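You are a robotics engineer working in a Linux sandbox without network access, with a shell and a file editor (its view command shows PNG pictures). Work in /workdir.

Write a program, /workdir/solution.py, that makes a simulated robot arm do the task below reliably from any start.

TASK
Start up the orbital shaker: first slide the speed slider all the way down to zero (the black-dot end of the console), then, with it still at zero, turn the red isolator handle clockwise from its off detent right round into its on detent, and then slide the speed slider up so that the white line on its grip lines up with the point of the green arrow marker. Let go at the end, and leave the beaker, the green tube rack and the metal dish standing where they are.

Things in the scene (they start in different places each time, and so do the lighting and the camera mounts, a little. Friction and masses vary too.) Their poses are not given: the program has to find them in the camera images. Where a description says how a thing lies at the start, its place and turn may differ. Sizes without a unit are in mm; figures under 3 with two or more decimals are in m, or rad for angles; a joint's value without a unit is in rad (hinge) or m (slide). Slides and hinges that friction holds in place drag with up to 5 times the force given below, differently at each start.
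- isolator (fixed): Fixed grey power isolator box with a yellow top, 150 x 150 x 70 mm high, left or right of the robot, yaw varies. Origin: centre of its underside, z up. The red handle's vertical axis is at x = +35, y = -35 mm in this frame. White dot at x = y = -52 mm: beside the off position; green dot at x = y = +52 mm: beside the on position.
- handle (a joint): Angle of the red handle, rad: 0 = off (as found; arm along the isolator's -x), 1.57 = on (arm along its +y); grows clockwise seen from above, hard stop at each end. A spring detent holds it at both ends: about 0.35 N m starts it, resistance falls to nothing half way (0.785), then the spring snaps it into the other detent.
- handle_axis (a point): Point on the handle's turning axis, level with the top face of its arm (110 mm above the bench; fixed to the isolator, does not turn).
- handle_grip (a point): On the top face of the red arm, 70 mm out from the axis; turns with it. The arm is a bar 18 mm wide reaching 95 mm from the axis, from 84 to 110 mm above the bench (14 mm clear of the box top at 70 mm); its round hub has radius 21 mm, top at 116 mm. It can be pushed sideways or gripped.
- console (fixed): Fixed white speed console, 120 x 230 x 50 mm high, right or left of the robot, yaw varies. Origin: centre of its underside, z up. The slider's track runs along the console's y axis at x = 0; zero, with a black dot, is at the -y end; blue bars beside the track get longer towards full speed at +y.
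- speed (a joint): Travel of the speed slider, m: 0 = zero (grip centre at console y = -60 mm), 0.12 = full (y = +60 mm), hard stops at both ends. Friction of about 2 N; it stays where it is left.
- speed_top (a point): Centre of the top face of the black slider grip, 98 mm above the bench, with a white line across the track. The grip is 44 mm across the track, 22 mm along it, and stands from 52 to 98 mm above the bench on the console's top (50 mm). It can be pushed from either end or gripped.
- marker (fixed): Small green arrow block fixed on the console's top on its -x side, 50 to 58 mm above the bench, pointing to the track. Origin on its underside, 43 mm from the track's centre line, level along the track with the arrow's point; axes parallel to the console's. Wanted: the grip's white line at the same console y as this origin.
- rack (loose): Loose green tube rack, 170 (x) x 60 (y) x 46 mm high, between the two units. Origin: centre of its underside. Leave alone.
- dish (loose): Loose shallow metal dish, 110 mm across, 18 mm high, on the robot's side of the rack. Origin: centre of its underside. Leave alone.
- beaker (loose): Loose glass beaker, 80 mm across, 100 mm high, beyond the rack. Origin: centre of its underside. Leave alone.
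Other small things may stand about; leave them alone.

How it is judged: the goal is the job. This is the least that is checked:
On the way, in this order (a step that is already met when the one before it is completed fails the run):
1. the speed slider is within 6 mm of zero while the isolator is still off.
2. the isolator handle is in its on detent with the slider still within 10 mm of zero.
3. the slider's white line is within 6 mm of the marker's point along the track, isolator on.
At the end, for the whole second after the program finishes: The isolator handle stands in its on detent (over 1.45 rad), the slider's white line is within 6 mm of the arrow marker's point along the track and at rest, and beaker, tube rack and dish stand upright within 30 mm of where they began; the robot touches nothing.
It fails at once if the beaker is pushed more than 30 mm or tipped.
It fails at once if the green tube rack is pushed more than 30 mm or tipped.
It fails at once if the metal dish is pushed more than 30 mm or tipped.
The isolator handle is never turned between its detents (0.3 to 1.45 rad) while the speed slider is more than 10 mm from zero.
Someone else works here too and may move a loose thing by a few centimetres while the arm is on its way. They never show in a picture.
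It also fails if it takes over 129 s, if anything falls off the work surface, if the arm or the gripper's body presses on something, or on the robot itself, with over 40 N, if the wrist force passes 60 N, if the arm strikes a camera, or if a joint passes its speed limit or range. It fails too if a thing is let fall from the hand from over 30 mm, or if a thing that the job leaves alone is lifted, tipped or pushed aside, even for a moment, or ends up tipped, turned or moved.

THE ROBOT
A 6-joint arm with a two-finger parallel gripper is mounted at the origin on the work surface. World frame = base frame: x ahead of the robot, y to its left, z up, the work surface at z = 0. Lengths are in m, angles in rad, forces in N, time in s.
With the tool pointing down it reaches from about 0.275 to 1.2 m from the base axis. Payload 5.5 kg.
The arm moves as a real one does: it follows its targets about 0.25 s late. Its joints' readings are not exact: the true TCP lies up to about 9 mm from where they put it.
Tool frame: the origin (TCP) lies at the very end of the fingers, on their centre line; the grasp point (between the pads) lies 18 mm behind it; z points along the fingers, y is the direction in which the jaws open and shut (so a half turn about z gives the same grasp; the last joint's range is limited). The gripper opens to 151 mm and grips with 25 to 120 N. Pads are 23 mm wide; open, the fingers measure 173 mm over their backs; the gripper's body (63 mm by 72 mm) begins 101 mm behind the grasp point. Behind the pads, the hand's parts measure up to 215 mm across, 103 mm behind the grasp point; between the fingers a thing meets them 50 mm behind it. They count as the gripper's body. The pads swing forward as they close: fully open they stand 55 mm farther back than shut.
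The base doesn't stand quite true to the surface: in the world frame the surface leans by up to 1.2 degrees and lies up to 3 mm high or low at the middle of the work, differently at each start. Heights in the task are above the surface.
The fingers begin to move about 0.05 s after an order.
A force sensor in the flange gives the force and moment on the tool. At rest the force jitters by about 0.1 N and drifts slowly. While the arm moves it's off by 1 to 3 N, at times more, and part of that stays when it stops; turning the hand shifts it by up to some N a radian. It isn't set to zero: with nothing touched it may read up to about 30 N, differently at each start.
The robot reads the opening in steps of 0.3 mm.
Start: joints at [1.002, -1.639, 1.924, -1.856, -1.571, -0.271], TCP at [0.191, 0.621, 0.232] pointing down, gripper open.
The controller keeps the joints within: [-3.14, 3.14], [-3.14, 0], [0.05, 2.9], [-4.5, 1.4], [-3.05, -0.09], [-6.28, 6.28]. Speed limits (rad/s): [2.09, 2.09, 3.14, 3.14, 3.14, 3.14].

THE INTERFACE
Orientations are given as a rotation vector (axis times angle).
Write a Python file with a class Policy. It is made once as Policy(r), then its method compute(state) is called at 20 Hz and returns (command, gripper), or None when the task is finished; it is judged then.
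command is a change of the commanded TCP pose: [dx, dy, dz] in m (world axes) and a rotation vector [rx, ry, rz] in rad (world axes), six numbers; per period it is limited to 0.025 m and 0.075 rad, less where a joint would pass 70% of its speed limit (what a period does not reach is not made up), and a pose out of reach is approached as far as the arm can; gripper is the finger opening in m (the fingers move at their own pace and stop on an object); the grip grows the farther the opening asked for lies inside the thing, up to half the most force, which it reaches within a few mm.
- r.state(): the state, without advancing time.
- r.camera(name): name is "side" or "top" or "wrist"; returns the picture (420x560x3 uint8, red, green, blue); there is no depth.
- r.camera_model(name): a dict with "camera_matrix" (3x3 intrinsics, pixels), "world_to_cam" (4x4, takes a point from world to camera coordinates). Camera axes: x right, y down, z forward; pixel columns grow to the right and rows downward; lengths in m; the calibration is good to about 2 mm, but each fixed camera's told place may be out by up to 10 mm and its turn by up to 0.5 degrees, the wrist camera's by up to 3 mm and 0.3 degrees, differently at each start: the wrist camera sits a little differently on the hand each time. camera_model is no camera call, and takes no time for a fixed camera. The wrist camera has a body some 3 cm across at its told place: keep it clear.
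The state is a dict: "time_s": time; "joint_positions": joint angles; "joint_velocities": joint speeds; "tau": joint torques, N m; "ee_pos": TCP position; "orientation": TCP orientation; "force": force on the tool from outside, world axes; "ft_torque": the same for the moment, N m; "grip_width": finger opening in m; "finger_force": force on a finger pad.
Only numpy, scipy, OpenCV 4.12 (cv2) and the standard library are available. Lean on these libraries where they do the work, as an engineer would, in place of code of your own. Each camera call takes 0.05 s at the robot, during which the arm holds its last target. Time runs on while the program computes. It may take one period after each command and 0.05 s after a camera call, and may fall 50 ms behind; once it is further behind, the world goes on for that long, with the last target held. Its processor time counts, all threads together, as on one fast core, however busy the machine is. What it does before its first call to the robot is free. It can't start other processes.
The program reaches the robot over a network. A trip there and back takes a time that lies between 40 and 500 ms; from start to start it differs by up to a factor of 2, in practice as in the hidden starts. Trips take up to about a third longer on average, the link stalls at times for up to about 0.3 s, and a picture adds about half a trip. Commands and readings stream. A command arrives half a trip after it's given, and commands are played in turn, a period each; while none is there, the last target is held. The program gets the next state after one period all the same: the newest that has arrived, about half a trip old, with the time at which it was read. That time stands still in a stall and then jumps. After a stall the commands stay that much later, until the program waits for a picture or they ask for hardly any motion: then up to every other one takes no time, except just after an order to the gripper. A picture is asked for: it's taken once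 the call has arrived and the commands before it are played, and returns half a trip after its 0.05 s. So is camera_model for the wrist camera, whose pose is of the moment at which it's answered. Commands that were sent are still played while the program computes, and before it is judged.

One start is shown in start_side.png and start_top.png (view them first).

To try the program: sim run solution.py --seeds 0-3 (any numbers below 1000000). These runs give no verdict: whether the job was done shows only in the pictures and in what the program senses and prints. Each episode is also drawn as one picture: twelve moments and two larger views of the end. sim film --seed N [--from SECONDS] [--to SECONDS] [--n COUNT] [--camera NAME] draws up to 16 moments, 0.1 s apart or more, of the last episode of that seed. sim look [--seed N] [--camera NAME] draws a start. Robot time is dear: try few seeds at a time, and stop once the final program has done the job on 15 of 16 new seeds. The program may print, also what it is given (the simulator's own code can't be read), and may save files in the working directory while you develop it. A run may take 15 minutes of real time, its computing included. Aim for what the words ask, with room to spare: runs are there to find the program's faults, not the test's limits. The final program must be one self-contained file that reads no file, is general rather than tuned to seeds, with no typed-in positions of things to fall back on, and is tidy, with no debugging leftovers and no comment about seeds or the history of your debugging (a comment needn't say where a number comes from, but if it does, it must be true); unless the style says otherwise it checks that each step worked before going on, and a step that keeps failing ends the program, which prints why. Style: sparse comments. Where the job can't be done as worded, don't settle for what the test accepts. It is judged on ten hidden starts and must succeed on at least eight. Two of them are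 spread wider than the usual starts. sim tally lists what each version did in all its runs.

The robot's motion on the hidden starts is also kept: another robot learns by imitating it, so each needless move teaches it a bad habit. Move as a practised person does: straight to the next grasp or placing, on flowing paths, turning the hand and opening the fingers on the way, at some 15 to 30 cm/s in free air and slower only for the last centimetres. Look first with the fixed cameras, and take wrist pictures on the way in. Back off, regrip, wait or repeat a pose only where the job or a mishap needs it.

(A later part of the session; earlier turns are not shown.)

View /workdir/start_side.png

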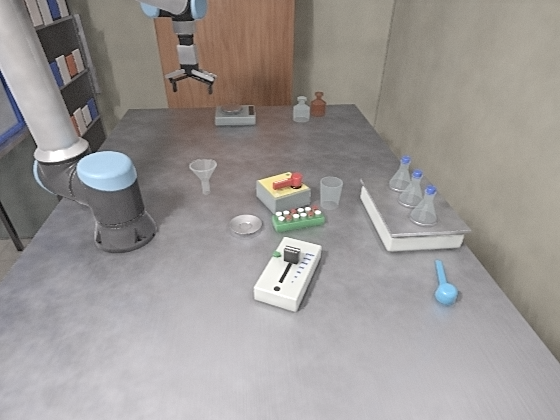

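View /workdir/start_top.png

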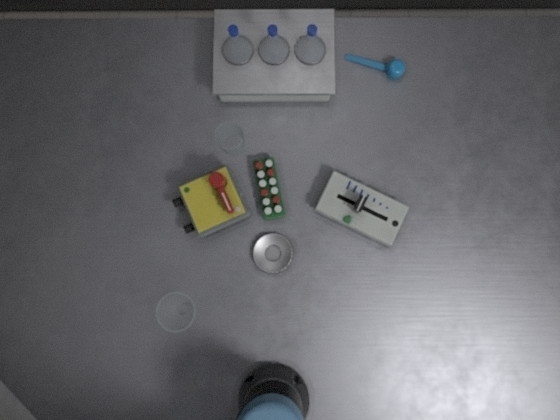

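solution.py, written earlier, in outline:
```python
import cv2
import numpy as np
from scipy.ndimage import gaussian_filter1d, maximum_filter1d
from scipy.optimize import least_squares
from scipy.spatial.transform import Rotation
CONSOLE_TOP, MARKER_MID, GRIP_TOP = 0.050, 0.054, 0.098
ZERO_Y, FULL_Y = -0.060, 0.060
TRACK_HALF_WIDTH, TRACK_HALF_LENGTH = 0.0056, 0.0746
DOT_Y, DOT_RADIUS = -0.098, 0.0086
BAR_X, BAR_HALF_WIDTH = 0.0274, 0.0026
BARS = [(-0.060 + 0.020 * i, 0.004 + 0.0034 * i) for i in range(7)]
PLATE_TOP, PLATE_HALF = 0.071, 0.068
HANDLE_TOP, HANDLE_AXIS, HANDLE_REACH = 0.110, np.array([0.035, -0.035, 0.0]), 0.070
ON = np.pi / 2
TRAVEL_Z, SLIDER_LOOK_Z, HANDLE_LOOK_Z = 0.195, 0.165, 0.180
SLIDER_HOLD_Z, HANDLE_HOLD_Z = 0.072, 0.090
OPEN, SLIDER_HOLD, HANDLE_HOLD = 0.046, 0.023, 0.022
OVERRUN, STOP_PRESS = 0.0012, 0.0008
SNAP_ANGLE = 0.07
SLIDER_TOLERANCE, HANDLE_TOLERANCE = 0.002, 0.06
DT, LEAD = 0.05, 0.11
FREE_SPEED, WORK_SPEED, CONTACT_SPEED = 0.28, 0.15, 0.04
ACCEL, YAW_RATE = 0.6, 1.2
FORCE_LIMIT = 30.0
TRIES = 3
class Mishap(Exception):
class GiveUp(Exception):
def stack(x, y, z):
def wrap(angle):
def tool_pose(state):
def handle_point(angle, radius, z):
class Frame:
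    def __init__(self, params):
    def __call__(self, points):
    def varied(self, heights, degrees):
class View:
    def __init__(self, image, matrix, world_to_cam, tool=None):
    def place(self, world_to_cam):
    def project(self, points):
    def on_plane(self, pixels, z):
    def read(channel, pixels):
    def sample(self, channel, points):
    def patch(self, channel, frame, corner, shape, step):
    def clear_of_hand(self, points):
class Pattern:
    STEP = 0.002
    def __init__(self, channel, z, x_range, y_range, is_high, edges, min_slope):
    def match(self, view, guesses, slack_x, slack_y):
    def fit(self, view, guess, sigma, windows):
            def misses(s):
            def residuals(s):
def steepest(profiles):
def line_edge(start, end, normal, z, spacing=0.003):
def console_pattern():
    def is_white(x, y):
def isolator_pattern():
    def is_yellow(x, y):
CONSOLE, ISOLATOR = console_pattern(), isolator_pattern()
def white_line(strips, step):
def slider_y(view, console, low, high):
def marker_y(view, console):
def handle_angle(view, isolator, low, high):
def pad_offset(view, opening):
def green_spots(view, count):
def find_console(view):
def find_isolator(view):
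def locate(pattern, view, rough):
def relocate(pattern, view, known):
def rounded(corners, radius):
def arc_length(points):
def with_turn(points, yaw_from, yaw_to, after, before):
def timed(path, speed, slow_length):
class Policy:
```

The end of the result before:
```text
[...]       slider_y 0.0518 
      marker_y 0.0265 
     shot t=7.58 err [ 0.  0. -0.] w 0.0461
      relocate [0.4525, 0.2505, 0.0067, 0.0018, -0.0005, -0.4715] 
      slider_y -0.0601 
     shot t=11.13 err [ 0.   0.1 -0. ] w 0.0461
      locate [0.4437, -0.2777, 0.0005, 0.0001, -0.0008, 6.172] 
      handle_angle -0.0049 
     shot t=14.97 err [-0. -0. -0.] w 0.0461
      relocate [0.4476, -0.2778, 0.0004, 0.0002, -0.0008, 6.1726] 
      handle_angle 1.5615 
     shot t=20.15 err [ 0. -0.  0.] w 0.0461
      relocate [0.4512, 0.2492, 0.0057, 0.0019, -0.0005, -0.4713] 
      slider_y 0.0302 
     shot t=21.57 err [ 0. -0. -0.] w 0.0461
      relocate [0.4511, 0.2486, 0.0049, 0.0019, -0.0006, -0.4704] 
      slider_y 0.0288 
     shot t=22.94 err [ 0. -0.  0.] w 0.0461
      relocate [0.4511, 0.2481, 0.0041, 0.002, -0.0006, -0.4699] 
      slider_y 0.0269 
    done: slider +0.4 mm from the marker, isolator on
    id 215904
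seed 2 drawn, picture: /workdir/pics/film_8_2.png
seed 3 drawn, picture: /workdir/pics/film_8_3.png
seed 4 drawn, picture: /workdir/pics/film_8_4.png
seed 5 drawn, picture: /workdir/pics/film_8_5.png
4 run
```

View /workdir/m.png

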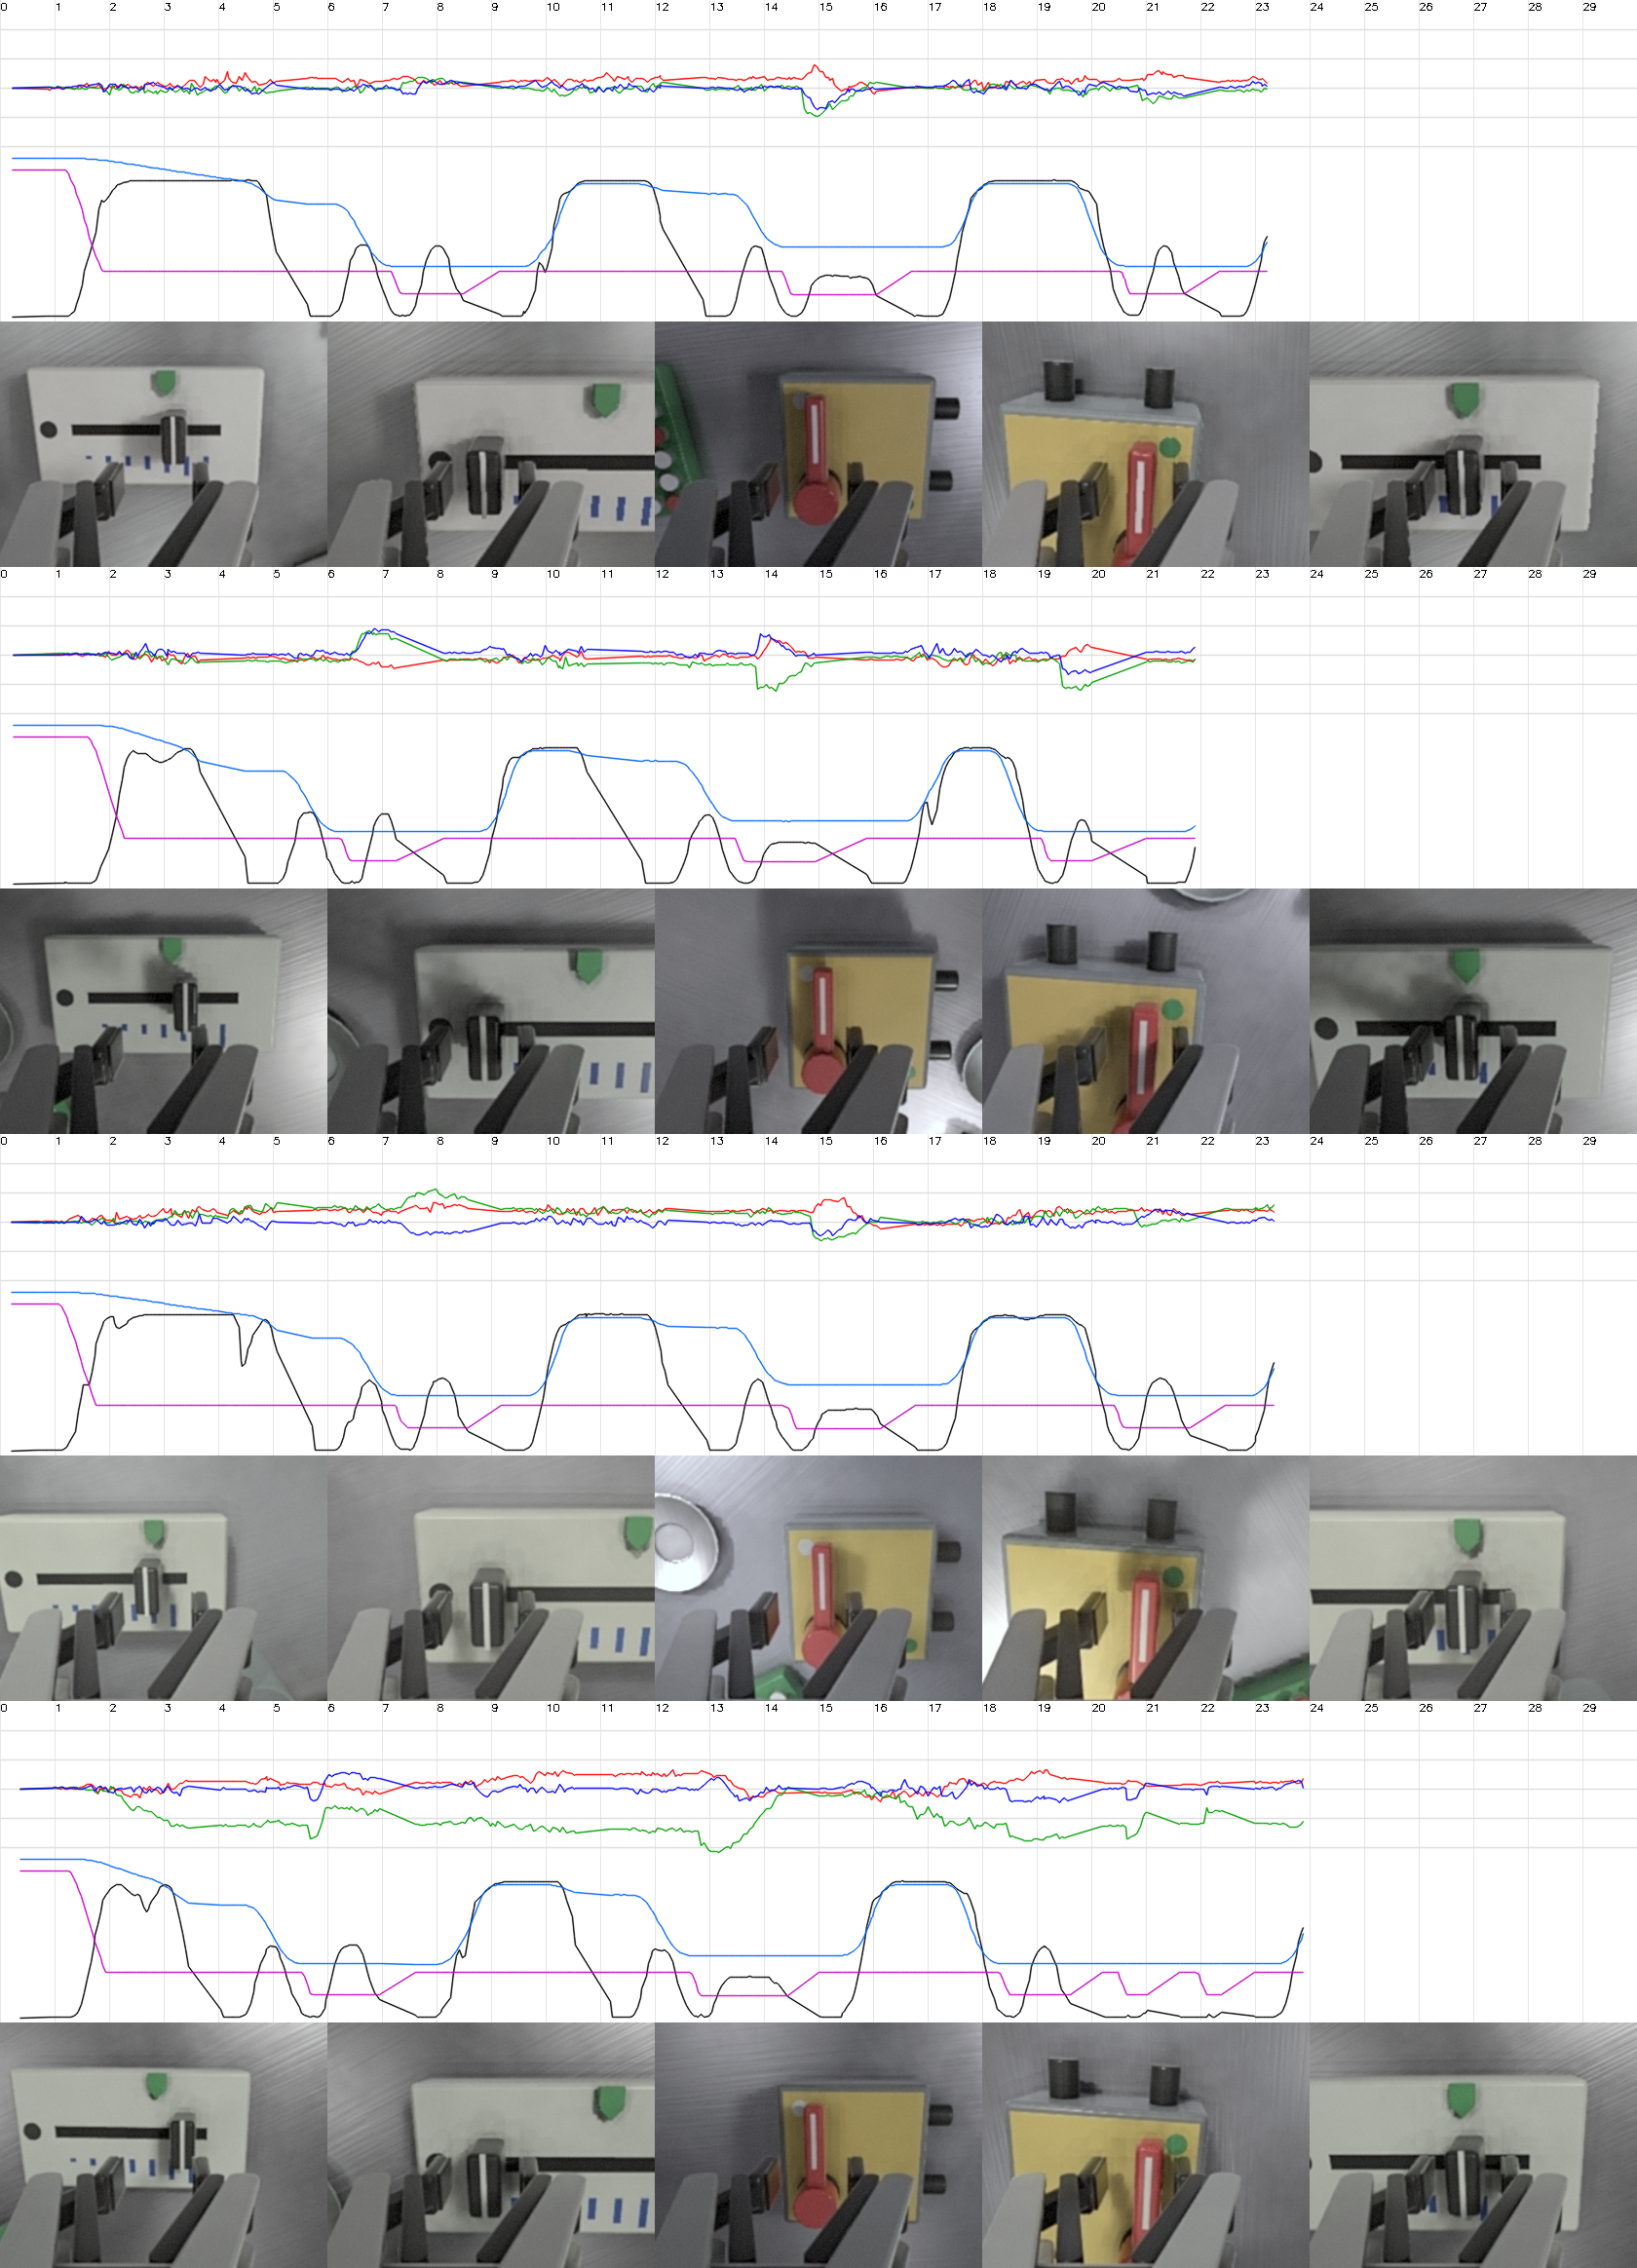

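```bash
cd /workdir; cat > dev/v4.py <<'E'
import sys,pickle,time; sys.path.insert(0,'/workdir')
from solution import *
np.set_printoptions(precision=4,suppress=True,linewidth=160)
rows=[]
for id in sys.argv[1:]:
    R=pickle.load(open(f'data/run_{id}.pkl','rb')); tc=R['shots'][1]['tc']; row=[]
    print(id,np.linalg.inv(tc)[:3].ravel(),R['shots'][0]['K'].ravel()[[0,2,5]])
    F=Frame(R['shots'][1]['con'])
    for k in range(5):
        s=R['shots'][k]; T=tool_pose(s['st']); v=View(s['im'],s['K'],tc@np.linalg.inv(T),T)
        print('  pad',round(pad_offset(v,s['st']['grip_width'])*1e3,2),end=' ')
        if k in (2,3): print(); continue
        f,q=CONSOLE.fit(v,F,[.01,.01,.01,.05,.01,.05],(6,3,2,2)); print(f.params,round(q,2),round(slider_y(v,f,-.06,.06),4),round(marker_y(v,f),4))
        f=relocate(CONSOLE,v,F)
        Z=3; im=cv2.resize(s['im'][130:270,165:385,::-1],None,fx=Z,fy=Z,interpolation=cv2.INTER_CUBIC)
        E=CONSOLE.edges[:,:3]; P=f(E); P=P[v.clear_of_hand(P)]
        pads=np.vstack([stack(x,sg*.023,np.linspace(-.002,-.03,6)) for sg in (-1,1) for x in (0,)])@T[:3,:3].T+T[:3,3]
        for u in v.project(np.vstack([P,pads])): cv2.circle(im,tuple(np.round((u-[165,130]+.5)*Z-.5).astype(int)),1,(0,0,255),-1)
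        row.append(im)
    rows.append(np.hstack(row))
cv2.imwrite('m.png',np.vstack(rows))
E
python3 dev/v4.py 464008 435876 731781 215904
```

View /workdir/m.png

```text
464008 [-0.0007 -0.9532 -0.3023  0.0802  1.     -0.0007 -0.      0.0226 -0.0002 -0.3023  0.9532 -0.223 ] [292.896  283.6713 207.2778]
  pad -0.01 [ 0.5926 -0.2371  0.0011 -0.0019  0.0076 -0.4578] 0.88 0.0292 0.0209
  pad -0.99 [ 0.5931 -0.2363  0.0017  0.0009  0.0018 -0.4581] 1.0 -0.0622 0.0203
  pad -0.08 
  pad -1.38 
  pad -1.02 [ 0.5932 -0.2379  0.0006 -0.0039  0.0016 -0.4683] 1.0 0.0212 0.0206
435876 [-0.0007 -0.9532 -0.3024  0.0802  1.     -0.0007 -0.      0.0233 -0.0002 -0.3024  0.9532 -0.223 ] [292.896  283.6713 207.2778]
  pad 0.01 [ 0.4502  0.2375  0.0048  0.0137  0.0011 -0.3481] 0.88 0.0239 0.0099
  pad -0.4 [ 0.4504  0.2376  0.0044  0.0027 -0.0002 -0.3513] 1.0 -0.0609 0.009
  pad -0.02 
  pad -0.79 
  pad -0.37 [ 0.4493  0.2388  0.0057  0.0238 -0.002  -0.3453] 1.0 0.0103 0.0104
731781 [-0.0007 -0.9532 -0.3023  0.0802  1.     -0.0007 -0.      0.0233 -0.0002 -0.3023  0.9532 -0.223 ] [292.896  283.6713 207.2778]
  pad 0.01 [ 0.5873 -0.3123  0.0084 -0.0023  0.0008 -0.3273] 0.93 0.0398 0.0441
  pad -0.7 [ 0.586  -0.3113  0.008  -0.0004  0.0005 -0.3261] 1.0 -0.0594 0.0441
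  pad 3.1 
  pad -1.34 
  pad -0.7 [ 0.5864 -0.3118  0.0073 -0.0123  0.0002 -0.3298] 1.0 0.043 0.0444
215904 [-0.0007 -0.9532 -0.3023  0.0802  1.     -0.0007 -0.      0.0251 -0.0002 -0.3023  0.9532 -0.223 ] [292.896  283.6713 207.2778]
  pad 0.0 [ 0.4509  0.2509  0.0081  0.0233  0.0001 -0.4643] 0.88 0.0529 0.0272
  pad 2.36 [ 0.4523  0.2504  0.0072  0.0031 -0.0005 -0.4728] 1.0 -0.0598 0.0257
  pad 2.73 
  pad 1.95 
  pad 2.05 [ 0.4511  0.2488  0.005   0.0054 -0.0012 -0.4703] 1.0 0.0309 0.0272
```

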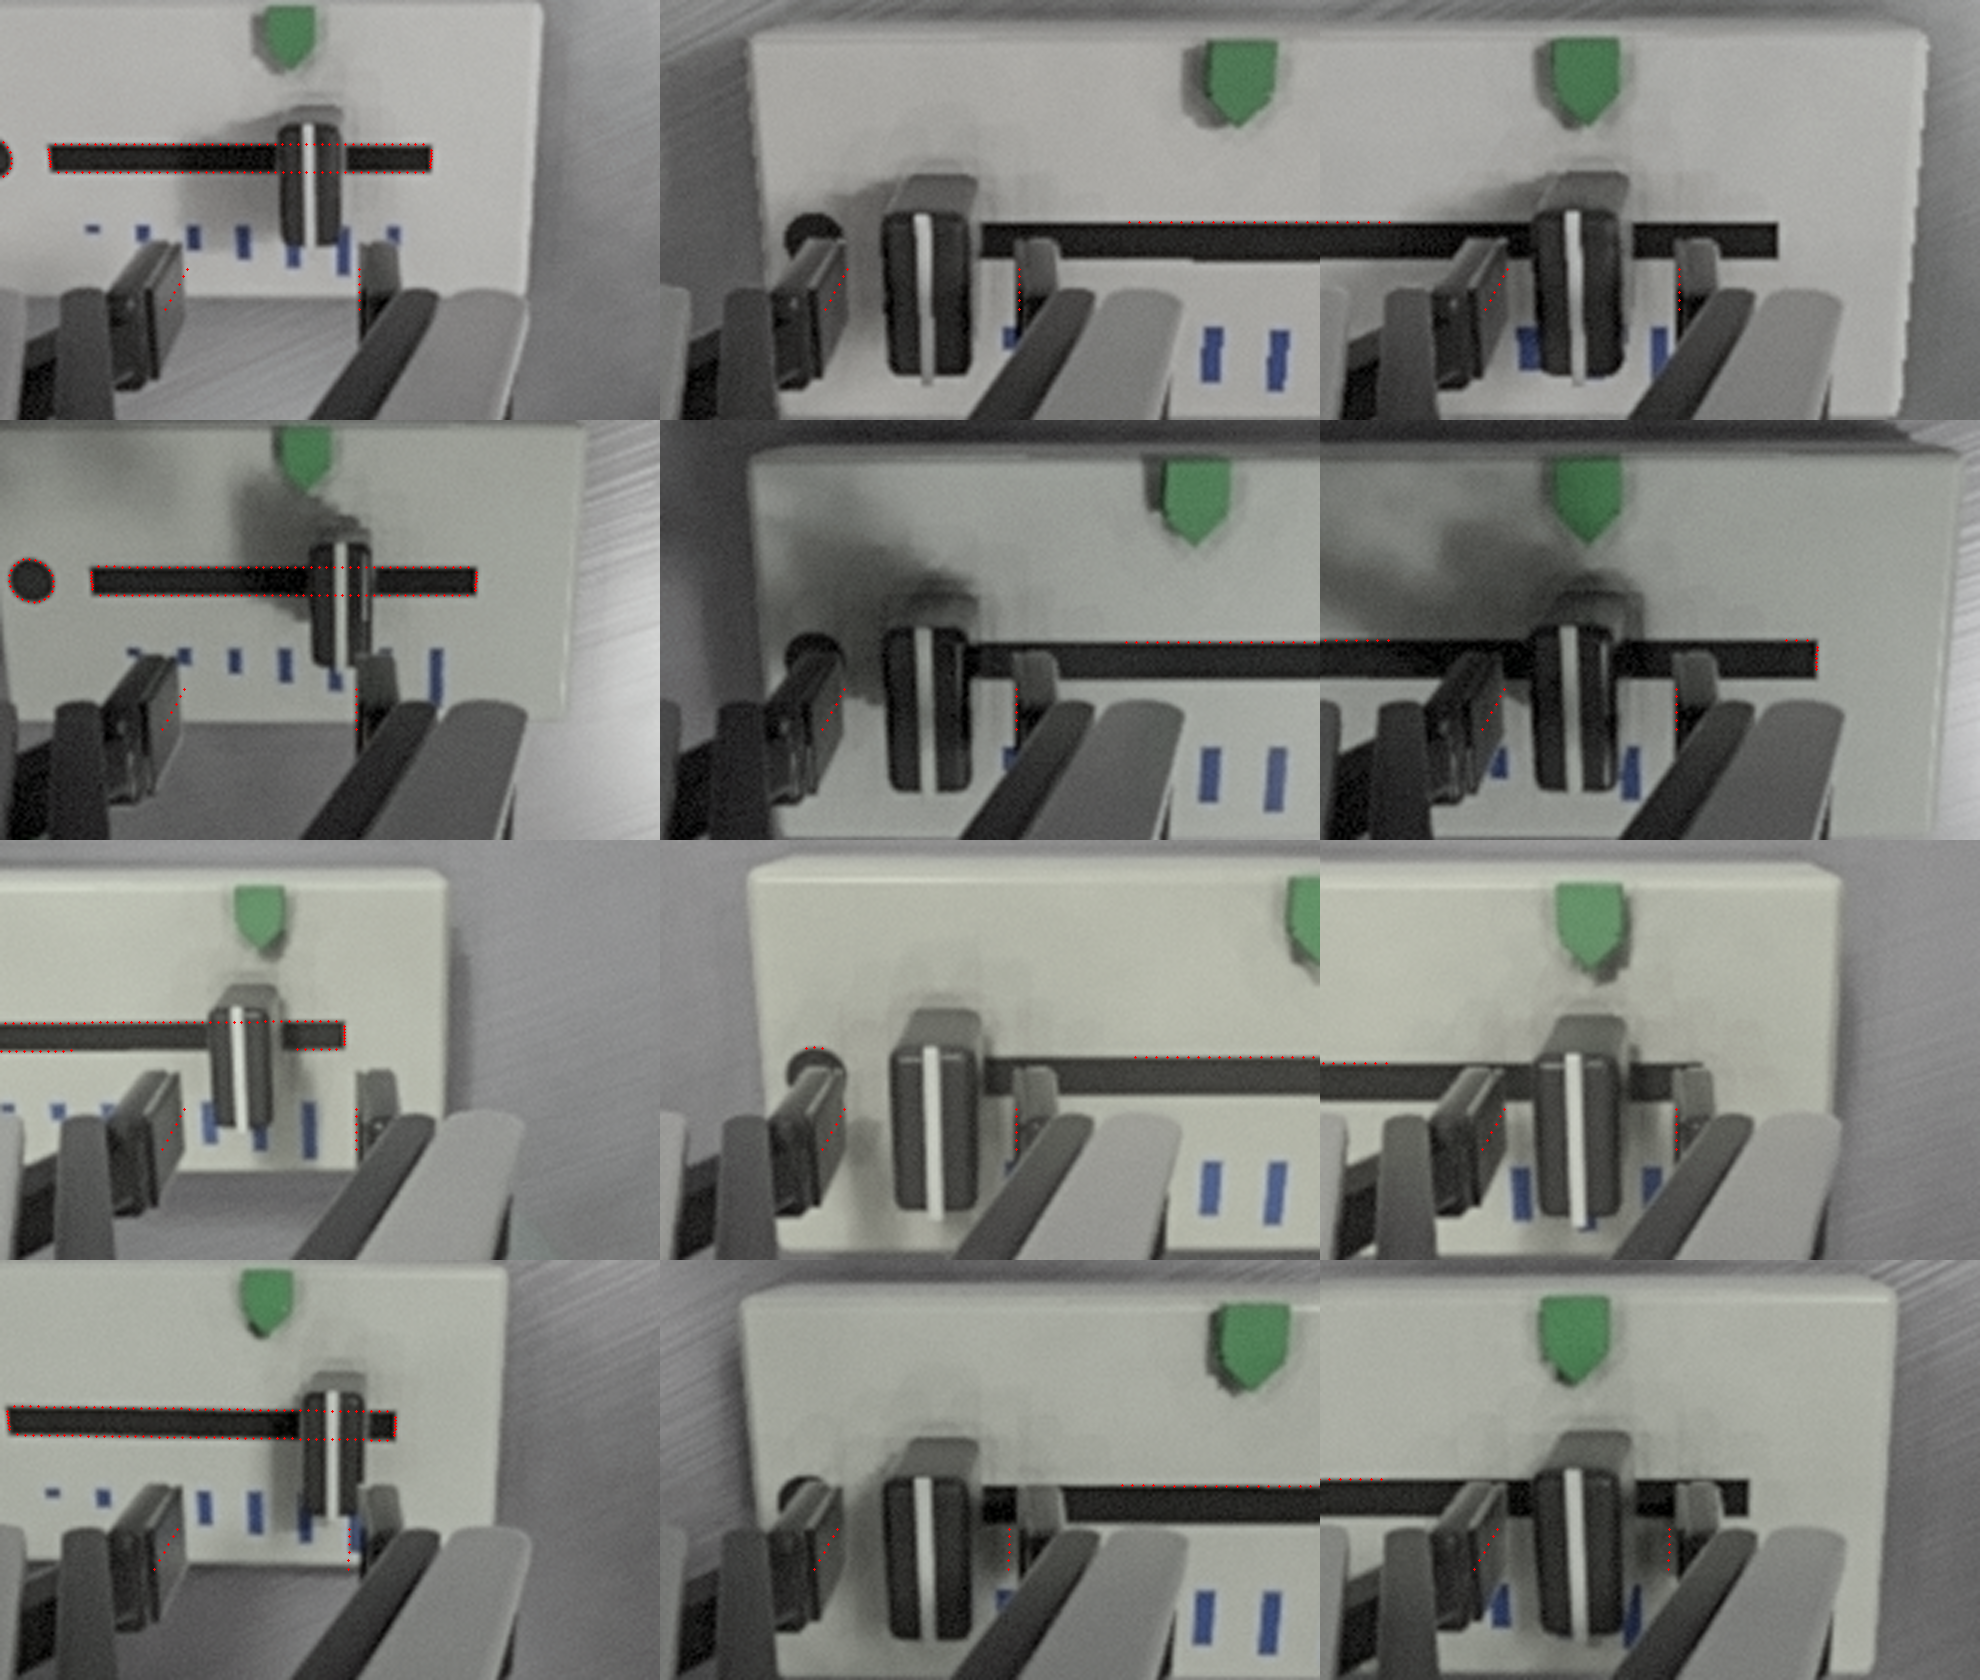

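```bash
cd /workdir; python3 - <<'E'
import pickle,cv2,numpy as np
T=[]
for id in '526645 473093 464008 435876 731781 215904'.split():
    R=pickle.load(open(f'data/run_{id}.pkl','rb')); im=cv2.resize(R['shots'][0]['im'][200:380,90:370,::-1],None,fx=2.4,fy=2.4,interpolation=cv2.INTER_CUBIC)
    im=(255*(im/255.)**.7).astype(np.uint8)
    for u in range(100,370,20): cv2.line(im,(int((u-89.5)*2.4),0),(int((u-89.5)*2.4),6),(0,0,255)); cv2.putText(im,str(u),(int((u-94)*2.4),16),0,.35,(0,0,255))
    for v in range(220,380,20): cv2.line(im,(0,int((v-199.5)*2.4)),(6,int((v-199.5)*2.4)),(0,0,255)); cv2.putText(im,str(v),(8,int((v-198)*2.4)),0,.35,(0,0,255))
    T.append(im)
cv2.imwrite('m.png',np.vstack([np.hstack(T[:3]),np.hstack(T[3:])]))
E
```

View /workdir/m.png

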